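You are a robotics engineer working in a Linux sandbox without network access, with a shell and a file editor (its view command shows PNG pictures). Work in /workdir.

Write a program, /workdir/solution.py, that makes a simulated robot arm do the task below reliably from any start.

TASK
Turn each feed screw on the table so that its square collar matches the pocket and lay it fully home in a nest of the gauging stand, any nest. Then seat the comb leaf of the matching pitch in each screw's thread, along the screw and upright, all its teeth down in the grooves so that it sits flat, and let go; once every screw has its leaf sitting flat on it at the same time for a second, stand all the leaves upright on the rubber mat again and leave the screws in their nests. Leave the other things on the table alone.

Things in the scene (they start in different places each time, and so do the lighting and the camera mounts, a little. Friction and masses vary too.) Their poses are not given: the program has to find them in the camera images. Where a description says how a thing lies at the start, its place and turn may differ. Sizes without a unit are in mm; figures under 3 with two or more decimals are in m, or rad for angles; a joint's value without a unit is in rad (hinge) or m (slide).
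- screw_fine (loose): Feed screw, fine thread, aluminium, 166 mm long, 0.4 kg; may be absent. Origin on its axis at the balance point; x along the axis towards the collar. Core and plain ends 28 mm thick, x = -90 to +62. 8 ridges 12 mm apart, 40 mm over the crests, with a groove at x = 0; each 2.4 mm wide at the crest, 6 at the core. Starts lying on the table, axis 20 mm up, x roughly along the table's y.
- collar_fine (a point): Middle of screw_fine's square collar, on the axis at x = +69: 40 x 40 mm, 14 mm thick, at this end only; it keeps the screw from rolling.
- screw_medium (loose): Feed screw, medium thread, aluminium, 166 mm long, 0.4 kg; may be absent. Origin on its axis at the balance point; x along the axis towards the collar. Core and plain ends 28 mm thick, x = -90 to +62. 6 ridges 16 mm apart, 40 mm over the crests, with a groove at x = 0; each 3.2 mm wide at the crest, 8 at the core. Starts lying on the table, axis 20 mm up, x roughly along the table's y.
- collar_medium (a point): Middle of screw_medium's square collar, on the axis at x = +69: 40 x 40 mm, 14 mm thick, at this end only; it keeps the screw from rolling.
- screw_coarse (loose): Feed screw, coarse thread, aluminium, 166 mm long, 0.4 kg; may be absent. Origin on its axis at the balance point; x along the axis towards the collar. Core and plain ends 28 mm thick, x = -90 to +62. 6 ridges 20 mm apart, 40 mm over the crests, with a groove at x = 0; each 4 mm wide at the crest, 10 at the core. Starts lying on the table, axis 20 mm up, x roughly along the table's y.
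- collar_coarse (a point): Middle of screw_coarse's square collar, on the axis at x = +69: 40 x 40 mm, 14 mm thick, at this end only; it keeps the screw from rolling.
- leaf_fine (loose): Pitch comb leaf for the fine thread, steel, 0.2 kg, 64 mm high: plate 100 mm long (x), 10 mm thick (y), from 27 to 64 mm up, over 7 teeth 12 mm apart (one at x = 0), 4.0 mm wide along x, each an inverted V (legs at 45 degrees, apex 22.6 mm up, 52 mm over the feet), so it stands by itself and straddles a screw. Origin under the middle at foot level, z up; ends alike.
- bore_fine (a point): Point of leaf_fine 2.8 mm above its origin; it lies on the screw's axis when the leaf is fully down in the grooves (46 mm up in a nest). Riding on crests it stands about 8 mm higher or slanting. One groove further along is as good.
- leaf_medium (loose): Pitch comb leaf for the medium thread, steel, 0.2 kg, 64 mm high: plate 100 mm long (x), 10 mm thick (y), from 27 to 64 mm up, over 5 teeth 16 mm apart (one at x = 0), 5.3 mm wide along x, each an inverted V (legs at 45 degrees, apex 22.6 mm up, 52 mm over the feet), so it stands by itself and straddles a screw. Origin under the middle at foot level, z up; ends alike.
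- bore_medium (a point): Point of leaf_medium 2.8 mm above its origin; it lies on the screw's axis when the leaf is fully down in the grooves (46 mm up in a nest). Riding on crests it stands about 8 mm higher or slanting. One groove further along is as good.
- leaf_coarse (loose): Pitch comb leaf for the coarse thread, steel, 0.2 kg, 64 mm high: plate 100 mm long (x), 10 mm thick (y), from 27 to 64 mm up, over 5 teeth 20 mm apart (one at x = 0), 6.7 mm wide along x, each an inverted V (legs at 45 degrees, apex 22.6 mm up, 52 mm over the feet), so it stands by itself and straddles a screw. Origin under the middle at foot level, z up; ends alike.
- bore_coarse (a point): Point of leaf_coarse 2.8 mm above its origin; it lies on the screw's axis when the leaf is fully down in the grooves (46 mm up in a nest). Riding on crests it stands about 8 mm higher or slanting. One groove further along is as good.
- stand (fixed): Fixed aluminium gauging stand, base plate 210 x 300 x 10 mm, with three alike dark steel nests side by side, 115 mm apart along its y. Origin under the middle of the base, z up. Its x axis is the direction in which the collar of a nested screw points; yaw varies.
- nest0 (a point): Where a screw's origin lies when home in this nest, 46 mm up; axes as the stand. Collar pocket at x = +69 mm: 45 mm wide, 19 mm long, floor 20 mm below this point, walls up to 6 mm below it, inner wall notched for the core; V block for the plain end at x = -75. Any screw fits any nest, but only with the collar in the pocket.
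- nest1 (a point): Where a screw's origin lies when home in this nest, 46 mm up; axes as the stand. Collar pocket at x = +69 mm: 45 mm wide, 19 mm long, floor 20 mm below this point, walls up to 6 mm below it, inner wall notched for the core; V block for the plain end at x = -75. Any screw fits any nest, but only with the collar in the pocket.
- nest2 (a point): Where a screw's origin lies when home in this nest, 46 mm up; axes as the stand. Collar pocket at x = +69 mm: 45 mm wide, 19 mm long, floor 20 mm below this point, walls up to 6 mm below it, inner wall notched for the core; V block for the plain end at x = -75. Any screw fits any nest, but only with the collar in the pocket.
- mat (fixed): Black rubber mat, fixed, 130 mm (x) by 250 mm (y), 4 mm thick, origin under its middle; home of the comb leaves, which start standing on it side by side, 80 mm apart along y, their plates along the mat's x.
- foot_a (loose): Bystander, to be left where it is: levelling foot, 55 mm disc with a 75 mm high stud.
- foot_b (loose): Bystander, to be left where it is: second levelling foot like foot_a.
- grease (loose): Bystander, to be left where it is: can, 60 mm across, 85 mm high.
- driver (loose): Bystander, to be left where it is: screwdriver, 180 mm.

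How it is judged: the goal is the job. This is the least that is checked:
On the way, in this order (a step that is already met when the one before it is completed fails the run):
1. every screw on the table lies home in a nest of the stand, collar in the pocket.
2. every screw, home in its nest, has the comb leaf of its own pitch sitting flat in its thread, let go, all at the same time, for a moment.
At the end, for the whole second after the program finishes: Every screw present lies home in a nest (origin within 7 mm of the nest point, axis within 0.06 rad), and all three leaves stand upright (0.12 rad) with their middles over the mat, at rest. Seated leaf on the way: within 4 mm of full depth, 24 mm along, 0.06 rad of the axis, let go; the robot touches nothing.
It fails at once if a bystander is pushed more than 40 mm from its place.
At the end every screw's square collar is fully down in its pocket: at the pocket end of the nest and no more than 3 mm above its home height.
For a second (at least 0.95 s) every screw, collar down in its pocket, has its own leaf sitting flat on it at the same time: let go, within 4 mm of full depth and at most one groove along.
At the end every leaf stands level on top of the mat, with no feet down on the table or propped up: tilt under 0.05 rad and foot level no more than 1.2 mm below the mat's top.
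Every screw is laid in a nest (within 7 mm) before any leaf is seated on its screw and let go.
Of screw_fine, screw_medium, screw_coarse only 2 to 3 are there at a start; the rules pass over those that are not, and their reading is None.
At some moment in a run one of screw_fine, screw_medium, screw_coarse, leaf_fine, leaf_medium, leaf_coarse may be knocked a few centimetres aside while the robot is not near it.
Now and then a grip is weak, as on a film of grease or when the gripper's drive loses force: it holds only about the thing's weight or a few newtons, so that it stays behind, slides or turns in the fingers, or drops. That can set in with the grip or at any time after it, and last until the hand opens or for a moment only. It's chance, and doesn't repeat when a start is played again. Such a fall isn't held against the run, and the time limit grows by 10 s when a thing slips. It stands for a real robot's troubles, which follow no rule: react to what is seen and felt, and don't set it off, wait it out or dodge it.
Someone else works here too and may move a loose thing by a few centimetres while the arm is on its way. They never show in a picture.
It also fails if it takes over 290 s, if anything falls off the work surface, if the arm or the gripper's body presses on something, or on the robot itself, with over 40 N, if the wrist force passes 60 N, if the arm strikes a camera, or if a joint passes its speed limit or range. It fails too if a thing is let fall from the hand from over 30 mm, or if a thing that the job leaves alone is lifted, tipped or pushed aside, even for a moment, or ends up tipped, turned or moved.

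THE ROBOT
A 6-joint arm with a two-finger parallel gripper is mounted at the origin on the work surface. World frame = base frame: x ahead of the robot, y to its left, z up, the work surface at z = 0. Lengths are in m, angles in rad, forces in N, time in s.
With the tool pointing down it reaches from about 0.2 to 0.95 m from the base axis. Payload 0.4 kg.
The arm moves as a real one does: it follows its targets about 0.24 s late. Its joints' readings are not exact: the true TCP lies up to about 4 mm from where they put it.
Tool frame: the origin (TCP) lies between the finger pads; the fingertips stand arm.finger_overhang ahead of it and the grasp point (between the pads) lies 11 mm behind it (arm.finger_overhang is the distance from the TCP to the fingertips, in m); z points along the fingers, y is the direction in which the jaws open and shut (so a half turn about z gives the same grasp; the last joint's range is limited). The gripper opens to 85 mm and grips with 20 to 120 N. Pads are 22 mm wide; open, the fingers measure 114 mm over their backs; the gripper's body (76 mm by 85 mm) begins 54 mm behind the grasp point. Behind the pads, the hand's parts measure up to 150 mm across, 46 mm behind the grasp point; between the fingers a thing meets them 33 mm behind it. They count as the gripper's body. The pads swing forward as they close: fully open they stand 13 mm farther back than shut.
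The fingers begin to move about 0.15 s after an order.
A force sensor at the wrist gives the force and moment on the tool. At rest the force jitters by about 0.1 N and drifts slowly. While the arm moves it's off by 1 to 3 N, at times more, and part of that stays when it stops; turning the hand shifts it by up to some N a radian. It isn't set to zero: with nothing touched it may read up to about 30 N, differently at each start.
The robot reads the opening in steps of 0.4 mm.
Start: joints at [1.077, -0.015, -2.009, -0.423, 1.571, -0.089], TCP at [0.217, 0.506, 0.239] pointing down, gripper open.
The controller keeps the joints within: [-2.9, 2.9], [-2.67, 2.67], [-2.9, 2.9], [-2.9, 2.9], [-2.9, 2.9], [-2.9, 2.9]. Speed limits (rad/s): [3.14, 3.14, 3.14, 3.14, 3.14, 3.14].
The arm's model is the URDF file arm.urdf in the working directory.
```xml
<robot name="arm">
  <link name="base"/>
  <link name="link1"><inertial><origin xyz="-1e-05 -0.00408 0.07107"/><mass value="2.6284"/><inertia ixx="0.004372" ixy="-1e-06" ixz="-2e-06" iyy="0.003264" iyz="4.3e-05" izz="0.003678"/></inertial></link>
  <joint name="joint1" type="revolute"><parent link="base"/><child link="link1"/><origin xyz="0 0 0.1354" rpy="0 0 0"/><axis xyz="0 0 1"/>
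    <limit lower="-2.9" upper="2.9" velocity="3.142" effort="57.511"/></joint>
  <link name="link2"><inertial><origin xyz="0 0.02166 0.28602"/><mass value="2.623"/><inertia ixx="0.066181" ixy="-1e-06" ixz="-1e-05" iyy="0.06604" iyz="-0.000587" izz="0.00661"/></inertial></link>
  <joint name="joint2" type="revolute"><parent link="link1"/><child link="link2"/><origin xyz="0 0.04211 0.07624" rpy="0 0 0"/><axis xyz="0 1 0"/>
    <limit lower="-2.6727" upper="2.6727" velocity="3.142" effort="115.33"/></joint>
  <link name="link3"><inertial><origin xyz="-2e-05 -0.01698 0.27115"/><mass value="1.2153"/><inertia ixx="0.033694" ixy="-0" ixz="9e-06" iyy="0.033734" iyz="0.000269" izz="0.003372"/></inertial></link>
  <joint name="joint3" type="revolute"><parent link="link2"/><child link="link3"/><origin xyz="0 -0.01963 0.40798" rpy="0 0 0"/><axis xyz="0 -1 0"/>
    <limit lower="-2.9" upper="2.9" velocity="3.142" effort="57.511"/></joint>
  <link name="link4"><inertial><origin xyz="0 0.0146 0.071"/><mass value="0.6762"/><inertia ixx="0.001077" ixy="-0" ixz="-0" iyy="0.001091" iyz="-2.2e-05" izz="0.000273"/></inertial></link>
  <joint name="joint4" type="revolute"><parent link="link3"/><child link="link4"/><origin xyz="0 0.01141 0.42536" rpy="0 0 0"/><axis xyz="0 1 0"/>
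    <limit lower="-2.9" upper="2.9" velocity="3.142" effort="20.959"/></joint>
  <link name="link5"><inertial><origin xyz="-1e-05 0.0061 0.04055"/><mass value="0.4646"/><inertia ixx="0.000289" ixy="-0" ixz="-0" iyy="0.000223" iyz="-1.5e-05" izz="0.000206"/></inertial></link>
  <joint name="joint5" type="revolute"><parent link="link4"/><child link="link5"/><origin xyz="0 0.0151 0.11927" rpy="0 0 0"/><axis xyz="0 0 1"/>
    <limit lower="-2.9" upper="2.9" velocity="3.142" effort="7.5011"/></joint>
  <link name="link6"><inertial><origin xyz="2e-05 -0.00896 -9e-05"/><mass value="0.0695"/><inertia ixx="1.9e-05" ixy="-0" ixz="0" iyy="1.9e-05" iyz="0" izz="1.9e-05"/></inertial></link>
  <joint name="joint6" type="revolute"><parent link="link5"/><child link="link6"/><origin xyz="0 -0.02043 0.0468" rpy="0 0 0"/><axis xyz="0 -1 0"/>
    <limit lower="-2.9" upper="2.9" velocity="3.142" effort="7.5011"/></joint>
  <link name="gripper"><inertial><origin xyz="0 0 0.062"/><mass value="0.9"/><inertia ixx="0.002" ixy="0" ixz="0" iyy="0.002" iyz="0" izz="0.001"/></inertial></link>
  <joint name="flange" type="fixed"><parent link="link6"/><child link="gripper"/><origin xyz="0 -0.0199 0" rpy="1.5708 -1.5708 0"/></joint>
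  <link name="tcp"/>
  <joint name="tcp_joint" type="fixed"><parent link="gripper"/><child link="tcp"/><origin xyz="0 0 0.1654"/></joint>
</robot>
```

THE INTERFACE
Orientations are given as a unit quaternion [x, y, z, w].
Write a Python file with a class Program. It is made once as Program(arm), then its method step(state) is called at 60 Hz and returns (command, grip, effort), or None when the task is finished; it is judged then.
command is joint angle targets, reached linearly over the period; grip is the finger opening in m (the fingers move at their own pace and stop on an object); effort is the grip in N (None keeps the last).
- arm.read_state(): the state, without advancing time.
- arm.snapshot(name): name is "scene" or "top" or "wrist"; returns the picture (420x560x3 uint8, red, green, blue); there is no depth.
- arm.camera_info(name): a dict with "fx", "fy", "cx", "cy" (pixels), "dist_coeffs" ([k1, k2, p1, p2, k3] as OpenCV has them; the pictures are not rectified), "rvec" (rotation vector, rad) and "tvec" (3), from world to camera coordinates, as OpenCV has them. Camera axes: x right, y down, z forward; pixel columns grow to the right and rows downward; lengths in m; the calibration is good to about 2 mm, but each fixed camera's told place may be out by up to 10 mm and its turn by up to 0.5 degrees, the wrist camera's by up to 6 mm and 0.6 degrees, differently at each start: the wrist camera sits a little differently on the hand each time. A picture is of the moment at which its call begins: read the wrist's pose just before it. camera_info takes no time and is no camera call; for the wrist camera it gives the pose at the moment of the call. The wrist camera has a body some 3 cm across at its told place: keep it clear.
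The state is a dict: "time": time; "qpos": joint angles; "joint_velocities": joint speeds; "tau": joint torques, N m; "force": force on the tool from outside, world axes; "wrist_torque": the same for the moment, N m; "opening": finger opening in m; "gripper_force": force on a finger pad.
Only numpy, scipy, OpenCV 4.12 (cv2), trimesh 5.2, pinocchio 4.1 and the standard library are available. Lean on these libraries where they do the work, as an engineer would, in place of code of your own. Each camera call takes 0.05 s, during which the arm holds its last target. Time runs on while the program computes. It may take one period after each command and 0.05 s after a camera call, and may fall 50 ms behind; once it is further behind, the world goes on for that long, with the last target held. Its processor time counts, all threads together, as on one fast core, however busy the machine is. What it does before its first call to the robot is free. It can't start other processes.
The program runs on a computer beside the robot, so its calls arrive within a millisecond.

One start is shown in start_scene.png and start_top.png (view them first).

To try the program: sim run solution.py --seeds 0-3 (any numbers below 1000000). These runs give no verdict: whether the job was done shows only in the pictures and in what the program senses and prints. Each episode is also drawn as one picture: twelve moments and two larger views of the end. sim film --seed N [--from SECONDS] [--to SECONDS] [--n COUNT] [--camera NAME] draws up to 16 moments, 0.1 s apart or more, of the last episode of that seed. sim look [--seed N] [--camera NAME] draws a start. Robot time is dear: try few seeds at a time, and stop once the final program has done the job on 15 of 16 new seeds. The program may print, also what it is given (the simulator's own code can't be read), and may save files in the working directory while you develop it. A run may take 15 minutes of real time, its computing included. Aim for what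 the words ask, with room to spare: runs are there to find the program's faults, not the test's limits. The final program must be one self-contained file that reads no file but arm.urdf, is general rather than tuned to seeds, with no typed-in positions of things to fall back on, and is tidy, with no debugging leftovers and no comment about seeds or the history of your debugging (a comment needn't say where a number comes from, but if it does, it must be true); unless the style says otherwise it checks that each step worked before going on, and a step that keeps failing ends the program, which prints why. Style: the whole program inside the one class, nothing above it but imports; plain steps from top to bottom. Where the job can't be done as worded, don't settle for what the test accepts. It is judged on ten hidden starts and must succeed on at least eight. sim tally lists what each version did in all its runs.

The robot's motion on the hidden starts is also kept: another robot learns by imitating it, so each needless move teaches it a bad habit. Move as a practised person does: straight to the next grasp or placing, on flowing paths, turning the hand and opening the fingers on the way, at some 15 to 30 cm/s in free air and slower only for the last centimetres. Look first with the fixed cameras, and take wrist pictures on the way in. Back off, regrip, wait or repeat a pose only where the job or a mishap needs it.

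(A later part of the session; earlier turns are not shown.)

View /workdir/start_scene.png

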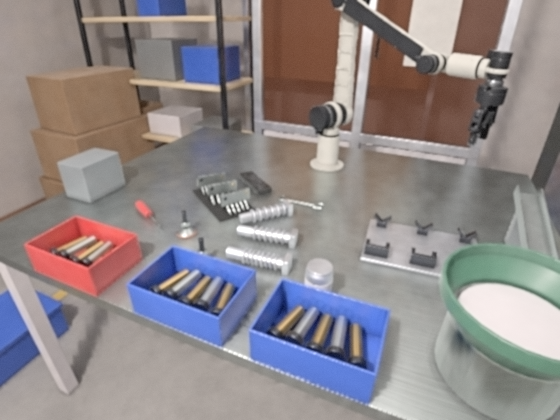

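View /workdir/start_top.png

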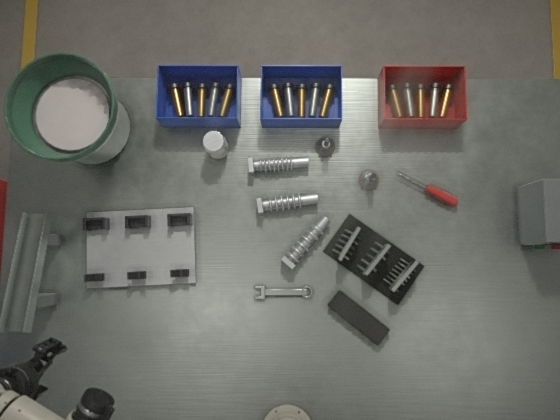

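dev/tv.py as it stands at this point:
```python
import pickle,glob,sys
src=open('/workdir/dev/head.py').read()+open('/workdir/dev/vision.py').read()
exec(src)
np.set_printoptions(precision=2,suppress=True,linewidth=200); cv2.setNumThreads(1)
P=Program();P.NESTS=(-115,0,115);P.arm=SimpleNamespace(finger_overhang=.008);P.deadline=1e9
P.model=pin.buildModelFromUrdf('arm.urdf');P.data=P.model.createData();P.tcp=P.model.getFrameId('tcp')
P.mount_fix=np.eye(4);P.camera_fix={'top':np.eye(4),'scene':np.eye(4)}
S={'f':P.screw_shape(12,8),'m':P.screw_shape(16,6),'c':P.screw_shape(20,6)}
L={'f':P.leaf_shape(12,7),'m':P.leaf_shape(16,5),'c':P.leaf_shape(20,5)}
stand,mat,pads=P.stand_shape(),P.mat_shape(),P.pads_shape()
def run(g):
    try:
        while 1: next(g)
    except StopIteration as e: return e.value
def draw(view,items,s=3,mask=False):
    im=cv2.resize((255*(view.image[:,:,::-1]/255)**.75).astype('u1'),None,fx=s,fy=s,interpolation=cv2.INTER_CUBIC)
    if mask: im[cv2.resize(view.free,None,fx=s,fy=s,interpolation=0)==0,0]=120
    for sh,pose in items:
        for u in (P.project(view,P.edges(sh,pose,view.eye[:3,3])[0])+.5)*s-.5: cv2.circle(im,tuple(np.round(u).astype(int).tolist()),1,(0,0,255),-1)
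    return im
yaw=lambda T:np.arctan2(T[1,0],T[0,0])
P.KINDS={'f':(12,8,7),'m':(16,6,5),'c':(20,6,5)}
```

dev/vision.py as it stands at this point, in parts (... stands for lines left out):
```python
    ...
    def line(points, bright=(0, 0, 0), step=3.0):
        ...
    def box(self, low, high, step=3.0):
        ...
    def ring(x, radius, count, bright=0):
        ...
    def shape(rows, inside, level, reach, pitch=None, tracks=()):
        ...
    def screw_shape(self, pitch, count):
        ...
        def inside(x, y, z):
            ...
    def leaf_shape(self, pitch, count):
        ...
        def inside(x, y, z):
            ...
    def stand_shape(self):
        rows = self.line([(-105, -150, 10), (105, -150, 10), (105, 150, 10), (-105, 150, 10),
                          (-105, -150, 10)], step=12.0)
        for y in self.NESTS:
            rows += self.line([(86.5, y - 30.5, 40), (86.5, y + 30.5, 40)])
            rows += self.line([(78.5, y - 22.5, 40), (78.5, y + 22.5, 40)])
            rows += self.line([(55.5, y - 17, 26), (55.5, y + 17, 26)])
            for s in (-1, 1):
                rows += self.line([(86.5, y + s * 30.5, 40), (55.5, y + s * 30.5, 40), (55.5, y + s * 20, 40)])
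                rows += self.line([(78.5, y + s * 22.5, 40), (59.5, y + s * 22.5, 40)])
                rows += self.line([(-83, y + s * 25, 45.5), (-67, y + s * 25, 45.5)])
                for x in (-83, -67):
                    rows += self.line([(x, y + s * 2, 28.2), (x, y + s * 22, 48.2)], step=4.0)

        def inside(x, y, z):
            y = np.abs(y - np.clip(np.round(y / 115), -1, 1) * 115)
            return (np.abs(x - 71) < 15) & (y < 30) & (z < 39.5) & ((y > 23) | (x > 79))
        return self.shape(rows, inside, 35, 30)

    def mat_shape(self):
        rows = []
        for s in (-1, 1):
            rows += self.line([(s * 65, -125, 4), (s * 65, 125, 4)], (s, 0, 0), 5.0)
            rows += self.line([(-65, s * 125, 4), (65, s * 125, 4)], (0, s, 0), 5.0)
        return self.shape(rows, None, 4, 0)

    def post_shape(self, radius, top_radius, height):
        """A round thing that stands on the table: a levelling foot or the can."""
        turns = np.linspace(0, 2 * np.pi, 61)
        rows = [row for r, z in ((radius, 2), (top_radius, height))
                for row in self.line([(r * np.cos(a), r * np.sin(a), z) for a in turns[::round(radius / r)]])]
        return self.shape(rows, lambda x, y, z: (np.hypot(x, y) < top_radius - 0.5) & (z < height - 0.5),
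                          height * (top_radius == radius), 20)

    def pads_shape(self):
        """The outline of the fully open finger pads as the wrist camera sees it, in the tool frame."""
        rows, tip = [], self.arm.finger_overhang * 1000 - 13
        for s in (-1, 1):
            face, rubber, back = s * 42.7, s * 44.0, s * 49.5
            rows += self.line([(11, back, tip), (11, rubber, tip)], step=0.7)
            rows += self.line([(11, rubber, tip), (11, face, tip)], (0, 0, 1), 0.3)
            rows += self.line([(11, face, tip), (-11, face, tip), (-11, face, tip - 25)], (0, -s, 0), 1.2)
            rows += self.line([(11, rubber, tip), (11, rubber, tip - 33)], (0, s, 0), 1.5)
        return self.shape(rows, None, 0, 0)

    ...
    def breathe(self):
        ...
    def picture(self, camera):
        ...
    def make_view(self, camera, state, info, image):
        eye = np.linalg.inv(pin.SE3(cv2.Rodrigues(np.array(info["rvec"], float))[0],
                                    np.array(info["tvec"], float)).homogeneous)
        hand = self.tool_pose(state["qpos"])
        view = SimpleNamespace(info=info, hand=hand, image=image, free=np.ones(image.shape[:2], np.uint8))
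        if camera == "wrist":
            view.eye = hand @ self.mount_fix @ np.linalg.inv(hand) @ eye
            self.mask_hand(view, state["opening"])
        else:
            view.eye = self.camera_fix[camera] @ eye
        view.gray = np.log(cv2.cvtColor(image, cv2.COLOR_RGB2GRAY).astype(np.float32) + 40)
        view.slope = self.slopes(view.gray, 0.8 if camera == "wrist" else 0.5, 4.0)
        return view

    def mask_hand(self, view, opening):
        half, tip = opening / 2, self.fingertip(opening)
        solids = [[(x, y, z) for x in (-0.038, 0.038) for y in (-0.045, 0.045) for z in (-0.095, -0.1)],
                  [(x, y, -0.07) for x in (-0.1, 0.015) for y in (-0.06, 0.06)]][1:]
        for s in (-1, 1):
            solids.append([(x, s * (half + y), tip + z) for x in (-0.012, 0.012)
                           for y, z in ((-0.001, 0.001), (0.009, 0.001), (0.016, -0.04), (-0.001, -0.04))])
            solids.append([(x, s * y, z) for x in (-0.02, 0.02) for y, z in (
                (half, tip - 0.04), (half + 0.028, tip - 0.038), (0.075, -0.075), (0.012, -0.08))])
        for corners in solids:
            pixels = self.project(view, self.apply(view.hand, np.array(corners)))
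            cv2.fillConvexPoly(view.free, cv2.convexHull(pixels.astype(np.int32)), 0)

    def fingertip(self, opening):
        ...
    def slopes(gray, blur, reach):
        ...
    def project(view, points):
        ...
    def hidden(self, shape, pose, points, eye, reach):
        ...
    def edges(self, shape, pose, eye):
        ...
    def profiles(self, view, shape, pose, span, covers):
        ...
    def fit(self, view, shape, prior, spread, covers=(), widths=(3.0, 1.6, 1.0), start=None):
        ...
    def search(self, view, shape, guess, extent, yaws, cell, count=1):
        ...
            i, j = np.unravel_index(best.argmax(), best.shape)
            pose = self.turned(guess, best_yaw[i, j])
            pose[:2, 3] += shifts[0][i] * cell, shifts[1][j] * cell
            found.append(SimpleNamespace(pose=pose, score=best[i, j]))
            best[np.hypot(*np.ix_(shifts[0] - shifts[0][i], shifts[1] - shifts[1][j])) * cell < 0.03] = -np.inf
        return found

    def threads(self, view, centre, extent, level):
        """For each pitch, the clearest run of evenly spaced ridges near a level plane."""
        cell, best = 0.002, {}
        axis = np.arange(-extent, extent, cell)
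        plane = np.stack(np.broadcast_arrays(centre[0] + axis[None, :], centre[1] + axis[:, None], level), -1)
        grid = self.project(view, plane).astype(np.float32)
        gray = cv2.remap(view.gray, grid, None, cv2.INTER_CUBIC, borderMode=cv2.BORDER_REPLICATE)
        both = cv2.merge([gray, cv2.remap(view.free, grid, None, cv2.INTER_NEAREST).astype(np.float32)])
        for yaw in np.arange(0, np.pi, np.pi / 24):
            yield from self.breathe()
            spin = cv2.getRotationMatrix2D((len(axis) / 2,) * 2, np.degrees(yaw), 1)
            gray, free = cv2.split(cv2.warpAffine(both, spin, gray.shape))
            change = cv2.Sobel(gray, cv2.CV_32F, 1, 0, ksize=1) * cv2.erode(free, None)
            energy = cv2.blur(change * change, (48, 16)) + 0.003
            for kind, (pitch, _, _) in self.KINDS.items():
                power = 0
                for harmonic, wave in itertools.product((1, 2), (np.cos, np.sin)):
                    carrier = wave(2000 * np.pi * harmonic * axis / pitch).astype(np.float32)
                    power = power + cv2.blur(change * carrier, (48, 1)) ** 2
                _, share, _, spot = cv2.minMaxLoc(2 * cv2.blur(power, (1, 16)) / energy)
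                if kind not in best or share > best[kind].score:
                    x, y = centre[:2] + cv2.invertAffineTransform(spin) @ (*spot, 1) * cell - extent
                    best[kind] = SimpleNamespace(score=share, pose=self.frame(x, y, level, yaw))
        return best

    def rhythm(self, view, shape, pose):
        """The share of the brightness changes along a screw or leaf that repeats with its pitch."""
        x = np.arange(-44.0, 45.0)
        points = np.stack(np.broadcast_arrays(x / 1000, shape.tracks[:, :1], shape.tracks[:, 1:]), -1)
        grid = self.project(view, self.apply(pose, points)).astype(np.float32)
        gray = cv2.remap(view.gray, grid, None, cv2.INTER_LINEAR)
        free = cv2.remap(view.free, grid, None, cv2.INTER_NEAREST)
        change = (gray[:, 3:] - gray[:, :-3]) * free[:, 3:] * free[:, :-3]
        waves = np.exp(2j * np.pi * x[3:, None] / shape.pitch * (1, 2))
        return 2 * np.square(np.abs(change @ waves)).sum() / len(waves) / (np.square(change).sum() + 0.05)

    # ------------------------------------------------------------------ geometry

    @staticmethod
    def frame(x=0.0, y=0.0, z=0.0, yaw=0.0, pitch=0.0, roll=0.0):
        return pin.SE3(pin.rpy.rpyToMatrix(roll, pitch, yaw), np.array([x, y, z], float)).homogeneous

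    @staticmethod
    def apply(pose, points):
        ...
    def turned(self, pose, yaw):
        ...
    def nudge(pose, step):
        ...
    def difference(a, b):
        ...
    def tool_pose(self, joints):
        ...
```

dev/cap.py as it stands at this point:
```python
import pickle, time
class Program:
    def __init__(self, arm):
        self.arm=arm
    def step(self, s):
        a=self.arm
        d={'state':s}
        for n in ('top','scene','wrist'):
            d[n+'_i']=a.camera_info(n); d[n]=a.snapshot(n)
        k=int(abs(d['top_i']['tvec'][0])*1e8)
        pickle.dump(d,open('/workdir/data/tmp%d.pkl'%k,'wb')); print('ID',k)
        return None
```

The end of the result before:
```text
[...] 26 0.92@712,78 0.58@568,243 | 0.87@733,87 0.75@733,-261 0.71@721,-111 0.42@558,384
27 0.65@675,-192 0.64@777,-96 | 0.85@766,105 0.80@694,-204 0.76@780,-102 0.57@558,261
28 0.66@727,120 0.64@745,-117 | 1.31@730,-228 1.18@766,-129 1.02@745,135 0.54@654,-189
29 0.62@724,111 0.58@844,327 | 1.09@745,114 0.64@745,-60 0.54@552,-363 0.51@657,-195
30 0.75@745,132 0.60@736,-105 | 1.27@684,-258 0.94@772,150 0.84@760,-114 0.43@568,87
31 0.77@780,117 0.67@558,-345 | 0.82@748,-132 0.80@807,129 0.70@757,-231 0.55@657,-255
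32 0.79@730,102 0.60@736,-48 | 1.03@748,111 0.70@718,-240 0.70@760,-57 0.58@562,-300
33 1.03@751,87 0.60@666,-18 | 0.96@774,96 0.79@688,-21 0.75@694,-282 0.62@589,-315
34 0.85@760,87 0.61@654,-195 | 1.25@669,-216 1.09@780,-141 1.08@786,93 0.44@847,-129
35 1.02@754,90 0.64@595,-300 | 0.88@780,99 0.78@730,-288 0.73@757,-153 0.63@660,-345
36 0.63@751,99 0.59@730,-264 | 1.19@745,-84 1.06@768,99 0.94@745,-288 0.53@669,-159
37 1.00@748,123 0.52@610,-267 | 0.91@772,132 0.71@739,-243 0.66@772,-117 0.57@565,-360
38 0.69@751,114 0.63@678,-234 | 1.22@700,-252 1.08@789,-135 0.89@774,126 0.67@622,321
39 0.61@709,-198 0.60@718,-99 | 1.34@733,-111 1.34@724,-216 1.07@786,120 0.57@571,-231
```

```bash
cd /workdir; cat > solution.py <<'E'
import itertools
import time
from types import SimpleNamespace

import cv2
import numpy as np
import pinocchio as pin
from scipy import fft


class Program:
    """Lay the feed screws in the nests, gauge each with its comb leaf, and put the leaves back.

    The job is a generator that yields once per control period, so the arm keeps moving while
    pictures are worked on. Things are found by fitting edge models: roughly in the top camera,
    then finely in the wrist camera, which sees the held thing and its place in the same picture.
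    Poses are 4 x 4 matrices in metres, in the frame that the arm's joint readings give.
    """

    KINDS = {"fine": (12, 8, 7), "medium": (16, 6, 5), "coarse": (20, 6, 5)}  # pitch, ridges, teeth
    NESTS = (-115, 0, 115)  # mm along the stand's y
    SLOTS = (-0.08, 0.0, 0.08)  # along the mat's y
    PERIOD = 1 / 60
    SPEED, LIFT_SPEED, TURN_SPEED = 0.28, 0.2, 1.8
    TRIES = 5
    DOWN = np.diag([1.0, -1.0, -1.0, 1.0])
    # Uncertainty of a pose along and about its own axes.
    LEVEL = (0.004, 0.004, 0.004, 0.012, 0.012, 0.05)
    FAR = (0.01, 0.01, 0.002, 0.003, 0.003, 0.1)
    GRIPPED = (0.003, 0.001, 0.003, 0.008, 0.015, 0.01)
    LOOSE = (0.01, 0.01, 0.01, 0.2, 0.2, 0.1)

    def __init__(self, arm):
        cv2.setNumThreads(1)
        self.arm = arm
        self.model = pin.buildModelFromUrdf("arm.urdf")
        self.data = self.model.createData()
        self.tcp = self.model.getFrameId("tcp")
        self.stand = self.thing("stand", self.stand_shape())
        self.mat = self.thing("mat", self.mat_shape())
        # grasp: TCP height over the origin; top: height of the top over it; gate: height over its
        # place from which it is lowered with care; width: thickness between the fingers.
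        self.screws = [self.thing("screw_" + kind, self.screw_shape(pitch, ridges), screw=True, grasp=-0.003,
                                  top=0.02, gate=0.021, width=0.04, gap=0.056, effort=60, nest=None)
                       for kind, (pitch, ridges, _) in self.KINDS.items()]
        self.leaves = [self.thing("leaf_" + kind, self.leaf_shape(pitch, teeth), screw=False, grasp=0.042,
                                  top=0.064, gate=0.016, width=0.01, gap=0.032, effort=40, slot=None)
                       for kind, (pitch, _, teeth) in self.KINDS.items()]
        for screw, leaf in zip(self.screws, self.leaves):
            screw.mate, leaf.mate = leaf, screw
        self.posts = []
        self.mount_fix = np.eye(4)
        self.top_shift = np.zeros(3)
        self.held = None
        self.strokes = []
        self.clock = 0.0
        self.grip, self.effort = 0.085, 40
        self.steps = self.job()

    def step(self, state):
        self.deadline = time.process_time() + 0.007
        self.state = state
        self.hand = self.tool_pose(state["qpos"])
        try:
            next(self.steps)
        except StopIteration:
            return None
        except RuntimeError as reason:
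            print("Stopped:", reason)
            return None
        self.clock += self.PERIOD
        self.joints = self.solve(self.hand_pose(self.aim()), self.joints)
        return self.joints, self.grip, self.effort

    @staticmethod
    def thing(name, shape, **facts):
        """pose: where it was last seen; near: seen there by the wrist camera; lost: missed there since."""
        return SimpleNamespace(name=name, shape=shape, pose=None, near=False, lost=False, failures=0, **facts)

    def note(self, text):
        print(f"{self.state['time']:.1f} s: {text}")

    # ------------------------------------------------------------------ the job

    def job(self):
        self.joints = np.array(self.state["qpos"], float)
        self.base = self.coordinates(self.hand, 0.0)
        yield from self.first_look()

        # Nest the screws, seat the leaves, and leave them sitting for a second with the hand clear.
        while True:
            yield from self.work(gauging=True)
            yield from self.pause(self.time_left() + 0.9)
            yield from self.survey()
            if self.next_chore(gauging=True) is None:
                break
        self.note("every screw has its leaf sitting flat on it")

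        # Stand the leaves on the mat again.
        yield from self.work(gauging=False)
        yield from self.pause(self.time_left() + 0.2)
        self.note("done: the screws are in their nests and the leaves stand on the mat")

    def work(self, gauging):
        while chore := self.next_chore(gauging):
            thing, place = chore
            if thing.failures >= self.TRIES:
                raise RuntimeError(f"{thing.name} could not be brought to its place in {self.TRIES} tries")
            if thing.lost:
                yield from self.recover(thing)
            elif (yield from self.pick(thing, place)) and (yield from self.put(thing, place)):
                yield from self.survey()
                if self.is_at(thing, place):
                    thing.failures = 0
                else:
                    self.mishap(thing, "did not stay in its place")

    def mishap(self, thing, text):
        thing.failures += 1
        self.note(f"{thing.name} {text}")

    def next_chore(self, gauging):
        """The thing to move next and where to: "nest", "screw" or "mat"."""
        def distance(thing, pose):
            return np.linalg.norm(thing.pose[:2, 3] - pose[:2, 3])

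        astray = [screw for screw in self.screws if not self.is_at(screw, "nest")]
        for thing in self.leaves + self.screws:
            if thing.lost:
                return thing, None
        for screw, leaf in itertools.product(astray, self.leaves):
            if distance(leaf, screw.pose) < 0.04:
                return leaf, "mat"
        if astray:
            return min(astray, key=lambda screw: distance(screw, self.hand)), "nest"
        if gauging:
            # The far nest first, so that no leaf is carried over a seated one.
            screws = [screw for screw in self.screws if not self.is_at(screw.mate, "screw")]
            return (max(screws, key=lambda screw: distance(screw, self.mat.pose)).mate, "screw") if screws else None
        leaves = [leaf for leaf in self.leaves if not self.is_at(leaf, "mat")]
        return (min(leaves, key=lambda leaf: distance(leaf, self.mat.pose)), "mat") if leaves else None

    def target(self, thing, place):
        if place == "nest":
            return self.stand.pose @ self.frame(0, thing.nest / 1000, 0.046)
        if place == "mat":
            return self.mat.pose @ self.frame(0, thing.slot, 0.004)
        if place == "screw":
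            axis = thing.mate.pose
            return self.frame(*axis[:3, 3], self.heading(axis)) @ self.frame(z=-0.0028)
        return thing.rest

    def is_at(self, thing, place):
        if thing.lost or place is None or (place == "nest" and thing.nest is None):
            return False
        target = self.target(thing, place)
        pose = thing.pose if thing.screw else self.facing(thing.pose, target)
        off = np.abs(self.difference(target, pose))
        if place == "nest":
            collar_up = self.apply(np.linalg.inv(target) @ pose, np.array([0.069, 0, 0]))[2]
            return collar_up < 0.005 and (off < (0.005, 0.005, 0.005, 0.15, 0.06, 0.06)).all()
        if place == "screw":
            return (off < (thing.shape.pitch / 1000 + 0.003, 0.004, 0.0035, 0.06, 0.05, 0.05)).all()
        feet = self.apply(np.linalg.inv(self.mat.pose) @ pose, thing.shape.place[thing.shape.place[:, 2] < 0.005])
        return (np.abs(feet[:, :2]) < (0.062, 0.122)).all() and (off < (1, 0.02, 0.006, 0.06, 0.06, 0.35)).all()

    # ------------------------------------------------------------------ picking and placing

    def pick(self, thing, place):
        """Come down on the thing, looking at it on the way in, and grip it."""
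        goal = self.plan_grasp(thing, place)
        gate = thing.top - thing.grasp + 0.018
        self.grip = thing.gap
        arrival = self.travel(goal + self.up(gate), ignore=thing)
        for close in (False, True):
            if close:
                yield from self.come_within(0.008, 0.03)
            else:
                yield from self.pause(arrival - self.clock - 0.2)
            view = self.picture("wrist")
            if not (yield from self.spot(view, thing, 0.02 if close else 0.06)):
                if close:
                    self.halt()
                    thing.lost = True
                    self.mishap(thing, "is not where it was")
                    return False
                continue
            if self.is_at(thing, place):
                self.halt()
                return False
            seen = self.grasp_at(thing, goal[3], goal[5])
            if abs(seen[3] - np.arctan2(seen[1], seen[0])) > 2.8 or (
                    close and np.linalg.norm(seen[:3] - goal[:3]) > 0.008):
                self.halt()
                self.mishap(thing, "has been moved")
                return False
            self.move(seen - goal, self.LIFT_SPEED, 0.3)
            goal = seen
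        yield from self.come_within(0.003, 0.03)
        if not (yield from self.lower(goal, 0.09, 12.0)):
            self.mishap(thing, "is hemmed in: the hand met something")
            thing.lost = True
            return False

        self.grip, self.effort = 0.0, thing.effort
        yield from self.fingers_stop()
        if abs(self.state["opening"] - thing.width) > 0.006:
            self.mishap(thing, "is not square between the fingers")
            thing.lost = True
            yield from self.let_go(thing)
            return False
        self.held = thing
        pose = thing.pose if thing.screw else self.facing(thing.pose, self.hand)
        x, _, z, yaw, _, roll = self.coordinates(self.DOWN @ np.linalg.inv(self.hand) @ pose @ self.DOWN, 0.0)
        thing.in_hand = self.DOWN @ self.frame(x, thing.offset * 0, z, np.pi * round(yaw / np.pi), 0, roll * thing.screw)
        return True

    def plan_grasp(self, thing, place):
        """Choose the nest and which way round to hold the thing, so that the wrist turns little."""
        def wrist(pose, yaw):
            return np.arctan2(pose[1, 3], pose[0, 3]) - 0.09 - yaw

        nests = [None]
        if place == "nest":
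            taken = [screw.nest for screw in self.screws if screw is not thing and self.is_at(screw, "nest")]
            nests = sorted(self.NESTS, key=lambda y: np.linalg.norm(
                self.apply(self.stand.pose, np.array([0, y / 1000, 0])) - self.mat.pose[:3, 3]))
            nests = nests[len(self.screws) - 1::-1] + nests[len(self.screws):]
            nests = [nest for nest in nests if nest not in taken]
        options = []
        for (rank, nest), half_turns in itertools.product(enumerate(nests), range(-2, 3)):
            thing.nest = nest
            target = self.target(thing, place)
            yaw = self.heading(thing.pose) + half_turns * np.pi
            turn = np.arctan2(target[1, 3], target[0, 3]) - self.heading(target) - half_turns * np.pi - 0.09
            period = 2 * np.pi if thing.screw else np.pi
            end = (turn + period / 2) % period - period / 2
            start = wrist(thing.pose, yaw)
            if max(abs(start), abs(end)) < 2.72:
                cost = abs(start - self.joints[5]) + abs(end - start) + abs(end) + 2 * rank
                options.append((cost, nest, yaw))
        if not options:
            raise RuntimeError(f"the wrist cannot turn far enough for {thing.name}")
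        _, thing.nest, yaw = min(options, key=lambda option: option[0])
        goals = [self.grasp_at(thing, yaw, lean) for lean in ((0.0, 0.25, -0.25) if thing.screw else (0.0,))]
        return max(goals, key=lambda goal: min(self.elbow_room(goal, thing), 0.008) - 0.01 * abs(goal[5]))

    def grasp_at(self, thing, yaw, lean):
        """Hand coordinates for gripping the thing at its balance point, heading as near yaw as can be."""
        yaw += (self.heading(thing.pose) - yaw + np.pi / 2) % np.pi - np.pi / 2
        if thing.screw:
            middle = thing.pose[:3, 3] + self.frame(yaw=yaw, roll=lean)[:3, 2] * (thing.grasp + 0.006 * abs(lean))
        else:
            middle = self.apply(thing.pose, np.array([0, 0, thing.grasp]))
        return np.r_[middle, yaw, 0.0, lean]

    def elbow_room(self, goal, thing):
        """How far the fingers and their knuckles stay from the tall things around a grasp."""
        side = thing.gap / 2
        parts = self.apply(self.hand_pose(goal), np.array([
            (x, s * y, z) for x in (-0.018, 0, 0.018) for s in (-1, 1)
            for y, z in ((side + 0.02, -0.028), (side + 0.033, -0.045), (0.068, -0.085))]))
        points = self.obstacles(thing)
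        room = np.linalg.norm(parts[:, None, :2] - points[:, :2], axis=2)
        return np.hypot(room, np.maximum(parts[:, None, 2] - points[:, 2], 0)).min()

    def put(self, thing, place):
        """Carry the held thing to its place, correct its aim on the way in, lower it and let go."""
        guide = {"nest": self.stand, "screw": thing.mate, "mat": self.mat}[place]
        goal = self.hand_for(thing, place)
        arrival = self.travel(goal + self.up(thing.gate), ignore=thing)
        for close in (False, True):
            if close:
                yield from self.come_within(0.004, 0.025)
            else:
                yield from self.pause(arrival - self.clock - 0.2)
            if self.dropped():
                break
            view = self.picture("wrist")
            seen = yield from self.check_grip(view, thing)
            covers = [(thing.shape, view.hand @ thing.in_hand)]
            if guide is thing.mate:
                if not close:
                    yield from self.spot(view, self.stand, 0.01, covers)
                yield from self.spot(view, guide, 0.0, covers, (0.001, 0.001, 0.001, 0.005, 0.005, 0.005))
            elif not (close and guide is self.mat):
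                yield from self.spot(view, guide, 0.0 if close else 0.03, covers)
            better = self.hand_for(thing, place)
            self.move(better - goal, 0.1, 0.25)
            goal = better
        yield from self.come_within(0.0008, 0.012)
        if not self.dropped():
            yield from self.lower(goal, 0.035, 4.0, feel=0.004)
        if self.dropped():
            self.halt()
            self.mishap(thing, "slipped out of the fingers")
            self.held, self.grip, thing.lost = None, 0.085, True
            return False
        thing.pose = self.hand @ thing.in_hand
        self.debug("down", thing.name, 1000 * self.difference(self.target(thing, place), self.facing(thing.pose, self.target(thing, place))))
        yield from self.let_go(thing)
        return True

    def hand_for(self, thing, place):
        """Hand coordinates that bring the held thing to its place."""
        target = self.target(thing, place)
        bearing = np.arctan2(target[1, 3], target[0, 3]) - 0.09
        options = [self.coordinates(self.turned(target, flip) @ np.linalg.inv(thing.in_hand), bearing)
                   for flip in ((0,) if thing.screw else (0, np.pi))]
        return min(options, key=lambda goal: abs(goal[3] - bearing))

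    def check_grip(self, view, thing):
        """Measure how the held thing sits in the fingers."""
        expected = view.hand @ thing.in_hand
        found = yield from self.fit(view, thing.shape, expected, self.GRIPPED, widths=(4.0, 2.0, 1.2, 1.0))
        self.debug("grip", thing.name, 1000 * self.difference(expected, found.pose), found.score, found.share)
        thing.in_hand = np.linalg.inv(view.hand) @ found.pose
        return True

    def dropped(self):
        """Whether the fingers have closed on nothing; until then the held thing's pose follows the hand."""
        if self.held is None:
            return False
        if self.state["opening"] < self.held.width * 0.6:
            return True
        self.held.pose = self.hand @ self.held.in_hand
        return False

    def let_go(self, thing):
        self.held, self.grip = None, thing.gap
        for _ in range(60):
            yield
            if self.state["opening"] > thing.width + 0.004:
                break
        self.move(self.up(thing.top - thing.grasp + 0.03), self.LIFT_SPEED, 0.35)
        yield from self.pause(self.time_left() - 0.1)

    def fingers_stop(self):
        openings = []
        while len(openings) < 18 or (np.ptp(openings[-4:]) > 0.0005 and len(openings) < 90):
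            yield
            openings.append(self.state["opening"])

    def recover(self, thing):
        raise RuntimeError("lost " + thing.name)
        yield

    # ------------------------------------------------------------------ moving
    # The hand's coordinates are x, y, z, yaw, pitch and roll, with no tilt when it points down.
    # Its path is a sum of smooth strokes that overlap in time, so corners and corrections flow.

    @staticmethod
    def up(height):
        return np.array([0, 0, height, 0, 0, 0.0])

    @staticmethod
    def progress(elapsed, cruise, ramp):
        """The share of a stroke that is done: steady speed between two smooth ramps."""
        def ramped(t):
            u = np.clip(t / ramp, 0, 1)
            return ramp * (u ** 3 - u ** 4 / 2) + np.maximum(t - ramp, 0)
        return (ramped(elapsed) - ramped(elapsed - cruise)) / cruise

    def path(self, times):
        return self.base + sum((np.multiply.outer(self.progress(times - start, cruise, ramp), delta)
                                for start, cruise, ramp, delta in self.strokes), np.zeros((*np.shape(times), 6)))

    def aim(self):
        """The coordinates to command: a little ahead of the path, which offsets part of the arm's lag."""
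        for stroke in [stroke for stroke in self.strokes if sum(stroke[:3]) < self.clock - self.PERIOD]:
            self.strokes = [other for other in self.strokes if other is not stroke]
            self.base = self.base + stroke[3]
        before, now = self.path(self.clock - np.array([self.PERIOD, 0]))
        return now + (now - before) * 0.1 / self.PERIOD

    def goal(self):
        return self.base + sum(stroke[3] for stroke in self.strokes)

    def time_left(self):
        return max([sum(stroke[:3]) - self.clock for stroke in self.strokes], default=0.0)

    def duration(self, delta, speed):
        return max(np.linalg.norm(delta[:3]) / speed, abs(delta[3]) / self.TURN_SPEED, np.abs(delta[4:]).max(), 0.1)

    def move(self, delta, speed, ramp, delay=0.0):
        self.strokes.append((self.clock + delay, self.duration(delta, speed), ramp, delta))

    def halt(self):
        self.base, self.strokes = self.aim(), []

    def travel(self, end, ignore=None):
        """Rise, cross and come down in one sweep, no higher than the things on the way call for.
        Returns the time at which the crossing ends."""
        start, ramp = self.goal(), 0.45
        across = (end - start) * (1, 1, 0, 1, 1, 1)
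        cruise = self.duration(across, self.SPEED)
        times = np.linspace(0, cruise + ramp, 30)
        shares = self.progress(times, cruise, ramp)
        span = np.linalg.norm(across[:2]) + 0.09 * abs(across[3])
        needed = self.clear_heights(start + np.outer(shares, across), ignore)
        needed[shares * span < 0.002] = 0
        needed[(1 - shares) * span < 0.004] = 0
        height = max(needed.max() + 0.004, start[2], end[2] + min(0.035, 0.2 * span))
        self.move(self.up(height - start[2]), self.LIFT_SPEED, 0.35)
        delay = next((d for d in np.arange(0, 2, 0.05) if (self.path(self.clock + d + times)[:, 2] >= needed).all()), 2)
        self.move(across, self.SPEED, ramp, delay)
        drop = self.up(end[2] - height)
        heights = self.path(self.clock + delay + times)[:, 2]
        fall = self.duration(drop, 0.12)
        wait = next((w for w in np.arange(max(times[-1] - 0.3 - fall / 3, 0), times[-1], 0.05)
                     if (heights + drop[2] * self.progress(times - w, fall, ramp) >= needed).all()), times[-1])
        self.move(drop, 0.12, ramp, delay + wait)
        return self.clock + delay + times[-1]

    def obstacles(self, ignore):
        things = [self.stand, *self.screws, *self.leaves]
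        return np.vstack([self.apply(thing.pose, thing.shape.place[::4]) for thing in things if thing is not ignore]
                         + self.posts)

    def clear_heights(self, path, ignore):
        """For each point of a path, the TCP height at which the hand and its load clear everything."""
        # Half length, half width, and depth of the underside below the TCP.
        blocks = [(0.012, self.grip / 2 + 0.016, 0.008), (0.04, 0.075, -0.033)]
        if self.held:
            load = self.apply(self.DOWN @ self.held.in_hand, self.held.shape.place)
            blocks.append((*np.abs(load[:, :2]).max(0), -load[:, 2].min() + 0.003))
        points = self.obstacles(self.held)
        local = ((points[:, 0] - path[:, :1]) + 1j * (points[:, 1] - path[:, 1:2])) * np.exp(-1j * path[:, 3:4])
        return np.max([depth + 0.01 + np.where((np.abs(local.real) < length + 0.02) & (np.abs(local.imag) < width + 0.02),
                                               points[:, 2], 0.025).max(1) for length, width, depth in blocks], axis=0)

    def pause(self, seconds):
        end = self.clock + seconds
        while self.clock < end and not self.dropped():
            yield

    def come_within(self, sideways, above):
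        """Wait until the hand itself is this near the end of its path."""
        end = self.clock + self.time_left() + 1.0
        while self.clock < end and not self.dropped():
            goal = self.goal()
            off = self.coordinates(self.hand, goal[3]) - goal
            if np.linalg.norm(off[:2]) < sideways and 0.05 * np.abs(off[3:]).max() < sideways and abs(off[2]) < above:
                return
            yield

    def lower(self, goal, speed, limit, feel=0.0):
        """Go down to the goal, and up to `feel` beyond it, but stop where the force rises by `limit`.
        True if the hand got down to the goal."""
        self.move(goal - self.goal() + self.up(feel / 2), speed, 0.3)
        if feel:
            self.move(self.up(-1.5 * feel), 0.012, 0.2, self.time_left() - 0.3)
        forces, end = [], self.clock + self.time_left() + (0.3 if feel else -0.05)
        while self.clock < end and not self.dropped():
            forces.append(self.state["force"][2])
            if np.mean(forces[-2:]) - np.median(forces[:15]) > limit:
                self.halt()
                self.base[2] = self.hand[2, 3]
                return self.hand[2, 3] < goal[2] + 0.004
            yield
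        return True

    def solve(self, pose, joints):
        for _ in range(2):
            error = pin.log6(np.linalg.inv(self.tool_pose(joints)) @ pose).vector
            jacobian = pin.computeFrameJacobian(self.model, self.data, joints, self.tcp)
            joints = joints + np.linalg.solve(jacobian.T @ jacobian + 1e-6 * np.eye(6), jacobian.T @ error)
        joints = self.joints + np.clip(joints - self.joints, -2.8 * self.PERIOD, 2.8 * self.PERIOD)
        return np.clip(joints, self.model.lowerPositionLimit + 0.03, self.model.upperPositionLimit - 0.03)

    # ------------------------------------------------------------------ finding things

    def first_look(self):
        """Find everything in the top camera, and measure how the wrist camera sits on the hand."""
        top = self.picture("top")
        middle = self.frame(x=0.55)
        for fixture, turn in ((self.stand, 2 * np.pi), (self.mat, np.pi)):
            found, = yield from self.search(top, fixture.shape, middle, (0.3, 0.55), np.arange(0, turn, 0.07), 0.006)
            found = yield from self.fit(top, fixture.shape, found.pose, self.FAR)
            if found.score < 0.5:
                raise RuntimeError(f"the {fixture.name} is not in sight")
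            fixture.pose = fixture.from_top = found.pose

        for leaf in self.leaves:
            options = yield from self.search(top, leaf.shape, self.mat.pose @ self.frame(z=0.004), (0.12, 0.12),
                                             np.arange(-0.24, 0.25, 0.08), 0.002, 4)
            found = max(options, key=lambda option: self.rhythm(top, leaf.shape, option.pose))
            leaf.pose = (yield from self.fit(top, leaf.shape, found.pose, self.FAR, widths=(1.2, 0.8))).pose
            if self.rhythm(top, leaf.shape, leaf.pose) < 0.3:
                raise RuntimeError(f"{leaf.name} is not on the mat")
            self.blank(top, self.apply(leaf.pose, leaf.shape.place))
        for slot, leaf in zip(self.SLOTS, sorted(self.leaves, key=lambda l: self.difference(self.mat.pose, l.pose)[1])):
            leaf.slot = slot
        for fixture in (self.stand, self.mat):
            self.blank(top, self.apply(fixture.pose, fixture.shape.place))

        sightings = yield from self.find_screws(top, self.screws, middle, 0.35)
        for screw, pose in sightings:
            screw.pose = pose
            self.blank(top, self.apply(pose, screw.shape.place))
        self.screws = [screw for screw, _ in sightings]
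        if len(self.screws) < 2:
            raise RuntimeError("fewer than two screws are in sight")
        yield from self.find_posts(top, middle)

        yield from self.calibrate_wrist()
        self.note("found " + ", ".join(screw.name for screw in self.screws))

    def calibrate_wrist(self):
        """Fit the open finger pads, whose place on the hand is known, to correct the camera's mount."""
        view, pads, fits = self.picture("wrist"), self.pads_shape(), []
        view.free[:] = 1
        for x, y in itertools.product((-0.004, 0, 0.004), repeat=2):
            fits.append((yield from self.fit(view, pads, view.hand, [0.004] * 6, widths=(4.0, 2.0, 1.0, 1.0),
                                             start=view.hand @ self.frame(x, y))))
        best = max(fits, key=lambda found: found.score)
        if best.score < 0.6:
            raise RuntimeError("the wrist camera does not see the finger pads")
        self.mount_fix = np.linalg.inv(best.pose) @ view.hand
        self.debug("pads", 1000 * self.difference(view.hand, best.pose), best.score)

    def find_screws(self, view, screws, around, extent):
        """Those of the screws that lie on the table within sight, each with its pose."""
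        colour = cv2.cvtColor(cv2.blur(view.image, (3, 3)), cv2.COLOR_RGB2HSV)[..., 1] > 90
        view.free[cv2.morphologyEx(colour.astype(np.uint8), cv2.MORPH_CLOSE, np.ones((25, 25))) > 0] = 0
        runs = yield from self.threads(view, [screw.shape.pitch for screw in screws], around[:2, 3], extent, 0.035)
        options = []
        for screw in screws:
            for run in runs[screw.shape.pitch]:
                ends = []
                for flip in (0, np.pi):
                    ends += yield from self.search(view, screw.shape, run @ self.frame(z=-0.015, yaw=flip),
                                                   (0.03, 0.03), np.arange(-0.24, 0.25, 0.06), 0.002)
                end = max(ends, key=lambda found: found.score)
                pose = (yield from self.fit(view, screw.shape, end.pose, self.FAR, widths=(1.2, 0.8))).pose
                rhythm = self.rhythm(view, screw.shape, pose)
                self.debug("screw?", screw.name, pose[:2, 3] * 1000, end.score, rhythm)
                if rhythm > 0.42 and end.score > 0.17:
                    options.append((rhythm * end.score, screw, pose))
        sightings = []
        for _, screw, pose in sorted(options, key=lambda option: -option[0]):
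            if all(screw is not other and np.linalg.norm(pose[:2, 3] - at[:2, 3]) > 0.038 for other, at in sightings):
                sightings.append((screw, pose))
        return sightings

    def find_posts(self, view, around):
        """The two levelling feet and the can, as rings of points that the hand has to clear."""
        circle = np.array([(np.cos(a), np.sin(a), 0) for a in np.linspace(0, 2 * np.pi, 61)])
        rim = self.shape(self.line(28.5 * circle), None, 0, 0)
        discs = yield from self.search(view, rim, around, (0.28, 0.4), [0.0], 0.003, 3)

        def mottle(disc):
            spots = self.project(view, disc.pose[:3, 3] + np.vstack([circle * r for r in (0.004, 0.012, 0.02)]))
            return cv2.remap(view.gray, spots[None].astype(np.float32), None, cv2.INTER_LINEAR).std()

        # The can shows its plain lid, which lies nearer the camera than the feet's discs.
        can, *feet = (disc.pose[:3, 3] for disc in sorted(discs, key=mottle))
        eye = view.eye[:3, 3]
        self.posts = [eye + (can - eye) * (1 - 0.085 / eye[2]) + 0.03 * circle[::3]]
        for foot in feet:
            self.posts += [foot + (0, 0, 0.075) + 0.01 * circle[::6], foot + (0, 0, 0.02) + 0.028 * circle[::4]]

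    def spot(self, view, thing, extent, covers=(), spread=LEVEL):
        """Find the thing in a wrist picture, up to `extent` from where it was, and keep its new pose."""
        loose = thing.shape.pitch is not None
        starts = [thing.pose]
        if extent:
            yaws = np.arange(-4, 5) * (0.08 if extent > 0.03 else 0.03) if loose else [0.0]
            options = yield from self.search(view, thing.shape, thing.pose, (extent, extent), yaws,
                                             0.0015 if loose else 0.003, 3 if extent > 0.03 else 1)
            best = max(options, key=lambda option: option.score * (
                min(self.rhythm(view, thing.shape, option.pose), 0.5) if loose else 1))
            starts = [self.turned(best.pose, yaw) for yaw in ((0, -0.03, 0.03) if loose else (0,))]
        fits = []
        for start in starts:
            fits.append((yield from self.fit(view, thing.shape, start, spread, covers, (3.5, 2.0, 1.2, 1.0))))
        found = max(fits, key=lambda found: found.score)
        self.debug("spot", thing.name, extent, 1000 * self.difference(thing.pose, found.pose), found.score, found.share, "z", 1000 * found.pose[2, 3],
                   self.rhythm(view, thing.shape, found.pose) if loose else 0)
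        if found.score < 0.4 or found.share < 0.2:
            return False
        self.keep(thing, found.pose)
        return True

    def keep(self, thing, pose):
        """Take a wrist sighting; the first one of the stand also shows how far the top camera is out."""
        thing.pose, thing.near, thing.lost = pose, True, False
        if thing is self.stand and not self.top_shift.any():
            self.top_shift = pose[:3, 3] - thing.from_top[:3, 3]
            self.posts = [post + self.top_shift for post in self.posts]
            for other in [self.mat, *self.screws, *self.leaves]:
                if not other.near:
                    other.pose = self.frame(*self.top_shift) @ other.pose

    def survey(self):
        """Check the thing under the hand in the wrist camera."""
        view = self.picture("wrist")
        top = self.picture("top")
        thing = min(self.screws + self.leaves, key=lambda t: np.linalg.norm(t.pose[:3, 3] + (0, 0, t.top) - self.hand[:3, 3]))
        if not (yield from self.spot(view, thing, 0.015)):
            thing.lost = True

    def debug(self, *items):
        pass

E
python3 - <<'E'
s=open('/workdir/dev/vision.py').read()
a=s.index("    def post_shape");b=s.index("    def pads_shape");s=s[:a]+s[b:]
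s=s.replace("(55.5, y - 17, 26), (55.5, y + 17, 26)","(55.5, y - 17, 30), (55.5, y + 17, 30)").replace("-83","-84").replace("-67","-66")
s=s.replace("view.eye = self.camera_fix[camera] @ eye","view.eye = self.frame(*self.top_shift) @ eye")
s=s.replace('''[[(x, y, z) for x in (-0.038, 0.038) for y in (-0.045, 0.045) for z in (-0.095, -0.1)],
                  [(x, y, -0.07) for x in (-0.1, 0.015) for y in (-0.06, 0.06)]][1:]''','[[(x, y, -0.07) for x in (-0.1, 0.015) for y in (-0.06, 0.06)]]')
s=s.replace('''            pixels = self.project(view, self.apply(view.hand, np.array(corners)))
            cv2.fillConvexPoly(view.free, cv2.convexHull(pixels.astype(np.int32)), 0)
''','''            self.blank(view, self.apply(view.hand, np.array(corners)))

    def blank(self, view, points):
        """Leave the part of the picture that these points span out of all later work on it."""
        cv2.fillConvexPoly(view.free, cv2.convexHull(self.project(view, points).astype(np.int32)), 0)
''')
s=s.replace('''    def threads(self, view, centre, extent, level):
        """For each pitch, the clearest run of evenly spaced ridges near a level plane."""
        cell, best = 0.002, {}''','''    def threads(self, view, pitches, centre, extent, level):
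        """For each pitch, the poses of the clearest runs of evenly spaced ridges near a level plane."""
        cell, runs = 0.002, {pitch: [] for pitch in pitches}''')
s=s.replace("for kind, (pitch, _, _) in self.KINDS.items():\n                power","for pitch in pitches:\n                power")
a=s.index("                if kind not in best or");b=s.index("    def rhythm")
s=s[:a]+'''                x, y = centre + cv2.invertAffineTransform(spin) @ (*spot, 1) * cell - extent
                if share > 0.3:
                    runs[pitch].append((share, x, y, yaw))
        poses = {pitch: [] for pitch in pitches}
        for pitch in pitches:
            for _, x, y, yaw in sorted(runs[pitch], reverse=True):
                if len(poses[pitch]) < 3 and all(np.hypot(*(pose[:2, 3] - (x, y))) > 0.04 for pose in poses[pitch]):
                    poses[pitch].append(self.frame(x, y, level, yaw))
        return poses

'''+s[b:]
a=s.index("        change = (gray[:, 3:]");b=s.index("    # ------------------------------------------------------------------ geometry")
s=s[:a]+'''        free = free[:, 3:] * free[:, :-3]
        change = (gray[:, 3:] - gray[:, :-3]) * free
        waves = np.exp(2j * np.pi * x[3:, None] / shape.pitch * (1, 2))
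        power = np.square(np.abs(change @ waves)).sum(1) / np.maximum(free.sum(1), 45)
        return 2 * power.sum() / (np.square(change).sum() + 0.05)

'''+s[b:]
s+='''
    def hand_pose(self, coordinates):
        return self.frame(*coordinates) @ self.DOWN

    def coordinates(self, hand, yaw_near):
        roll, pitch, yaw = pin.rpy.matrixToRpy((hand @ self.DOWN)[:3, :3])
        return np.r_[hand[:3, 3], yaw_near + (yaw - yaw_near + np.pi) % (2 * np.pi) - np.pi, pitch, roll]

    @staticmethod
    def heading(pose):
        return np.arctan2(pose[1, 0], pose[0, 0])

    def facing(self, pose, other):
        """A leaf's ends are alike: its pose with x pointing the same way as the other pose's."""
        return pose if pose[:3, 0] @ other[:3, 0] > 0 else pose @ self.frame(yaw=np.pi)
'''
t=open('/workdir/solution.py').read().replace("thing.offset * 0","0")
open('/workdir/solution.py','w').write(t+s)
E
cat > dev/dbg.py <<'E'
import importlib.util, pickle, time, numpy as np, traceback
spec=importlib.util.spec_from_file_location('sol','/workdir/solution.py');sol=importlib.util.module_from_spec(spec);spec.loader.exec_module(sol)
np.set_printoptions(precision=1,suppress=True,linewidth=200)
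class Program(sol.Program):
    def __init__(s,arm):
        super().__init__(arm); s.pics=[];s.log=[];s.lines=[]
    def debug(s,*a):
        s.lines.append('%.2f #%d '%(s.state['time'],len(s.pics)-1)+' '.join('%.2f'%x if isinstance(x,(float,np.floating)) else str(x) for x in a))
    def note(s,t): s.debug('**',t); super().note(t)
    def make_view(s,c,st,i,im):
        s.pics.append(dict(cam=c,state=st,info=i,image=im,fix=s.mount_fix,shift=s.top_shift,poses={t.name:t.pose for t in [s.stand,s.mat]+s.screws+s.leaves},held=s.held and (s.held.name,s.held.in_hand)))
        return super().make_view(c,st,i,im)
    def step(s,st):
        try: r=super().step(st)
        except Exception: print(traceback.format_exc()); r=None
        if r is None or st['time']>200:
            k=int(abs(s.pics[0]['info']['tvec'][0])*1e8)
            pickle.dump((s.pics,s.log),open('/workdir/data/tmp%d.pkl'%k,'wb'));open('/workdir/data/tmp%d.txt'%k,'w').write('\n'.join(s.lines)+'\n');print('ID',k)
            return None
        s.log.append((st,r[0].copy(),r[1],s.held and s.held.name))
        return r
E
cat > dev/go.sh <<'E'
cd /workdir; sim run ${2:-dev/dbg.py} --seeds $1 > data/last.txt; grep -v ' ID ' data/last.txt
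awk '/^seed/{s=$2+0} / ID /{printf "mv data/tmp%s.pkl data/run%d.pkl; mv data/tmp%s.txt data/run%d.txt\n",$2,s,$2,s}' data/last.txt | sh
E
sh dev/go.sh 1; cat data/run1.txt
```

```text
seed 1: ran (16.18 s)
  peaks (forces smoothed over 0.04 s; joint_speed as a share of its limit): {'wrist_N': 11.42, 'joint_speed': 0.56}
  printed:
    1.7 s: found screw_fine, screw_medium
    14.9 s: screw_medium slipped out of the fingers
    Stopped: lost screw_medium
seed 1 drawn, picture: /workdir/pics/film_58_1.png
1 run
1.22 #0 screw? screw_fine [531.6 -71.2] 0.39 0.82
1.30 #0 screw? screw_medium [646.7   8.1] 0.39 0.56
1.38 #0 screw? screw_medium [ 681.3 -319.7] 0.11 0.17
1.47 #0 screw? screw_coarse [ 680.4 -319.3] 0.13 0.30
1.55 #0 screw? screw_coarse [722.6  83.4] 0.17 0.38
1.60 #0 screw? screw_coarse [ 676.1 -305.2] 0.08 0.17
1.73 #1 pads [-1.1 -2.5 -2.6  2.5 -1.7 -2.3] 1.21
1.73 #1 ** found screw_fine, screw_medium
4.47 #2 spot screw_fine 0.06 [-15.   -1.5  -1.6  -1.    9.1  10.5] 0.44 1.00 z 18.17 0.87
5.57 #3 spot screw_fine 0.02 [ 0.  -3.7 -1.1 -5.4 12.9 51.5] 0.56 1.00 z 17.03 0.83
8.75 #4 grip screw_fine [-0.3 -0.   0.8  0.5 31.7  2.4] 0.53 0.69
8.75 #4 spot stand 0.03 [  4.5 -11.4  -1.3   0.8 -12.9  -0.7] 0.84 0.67 z -2.03 0
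9.28 #5 grip screw_fine [ 0.  -0.2  0.3  2.9  2.1 -1.8] 0.66 0.68
9.28 #5 spot stand 0.00 [ 0.1 -0.  -0.2 -1.8 -0.8 -0.6] 0.87 0.49 z -2.21 0
10.35 #5 down screw_fine [ 0.5 -0.2  0.5  0.5 -0.9  2.5]
11.22 #7 spot screw_fine 0.01 [ 0.6  0.2  0.4  2.7 12.7  1.6] 0.66 0.92 z 44.63 0.76
13.10 #8 spot screw_medium 0.06 [ 1.1  1.  -0.3 -6.  18.4 10.8] 0.56 0.95 z 18.45 0.61
13.32 #9 spot screw_medium 0.02 [-0.  -2.3 -0.6  4.7 -3.7 33.9] 0.63 1.00 z 17.90 0.71
14.88 #9 ** screw_medium slipped out of the fingers
```

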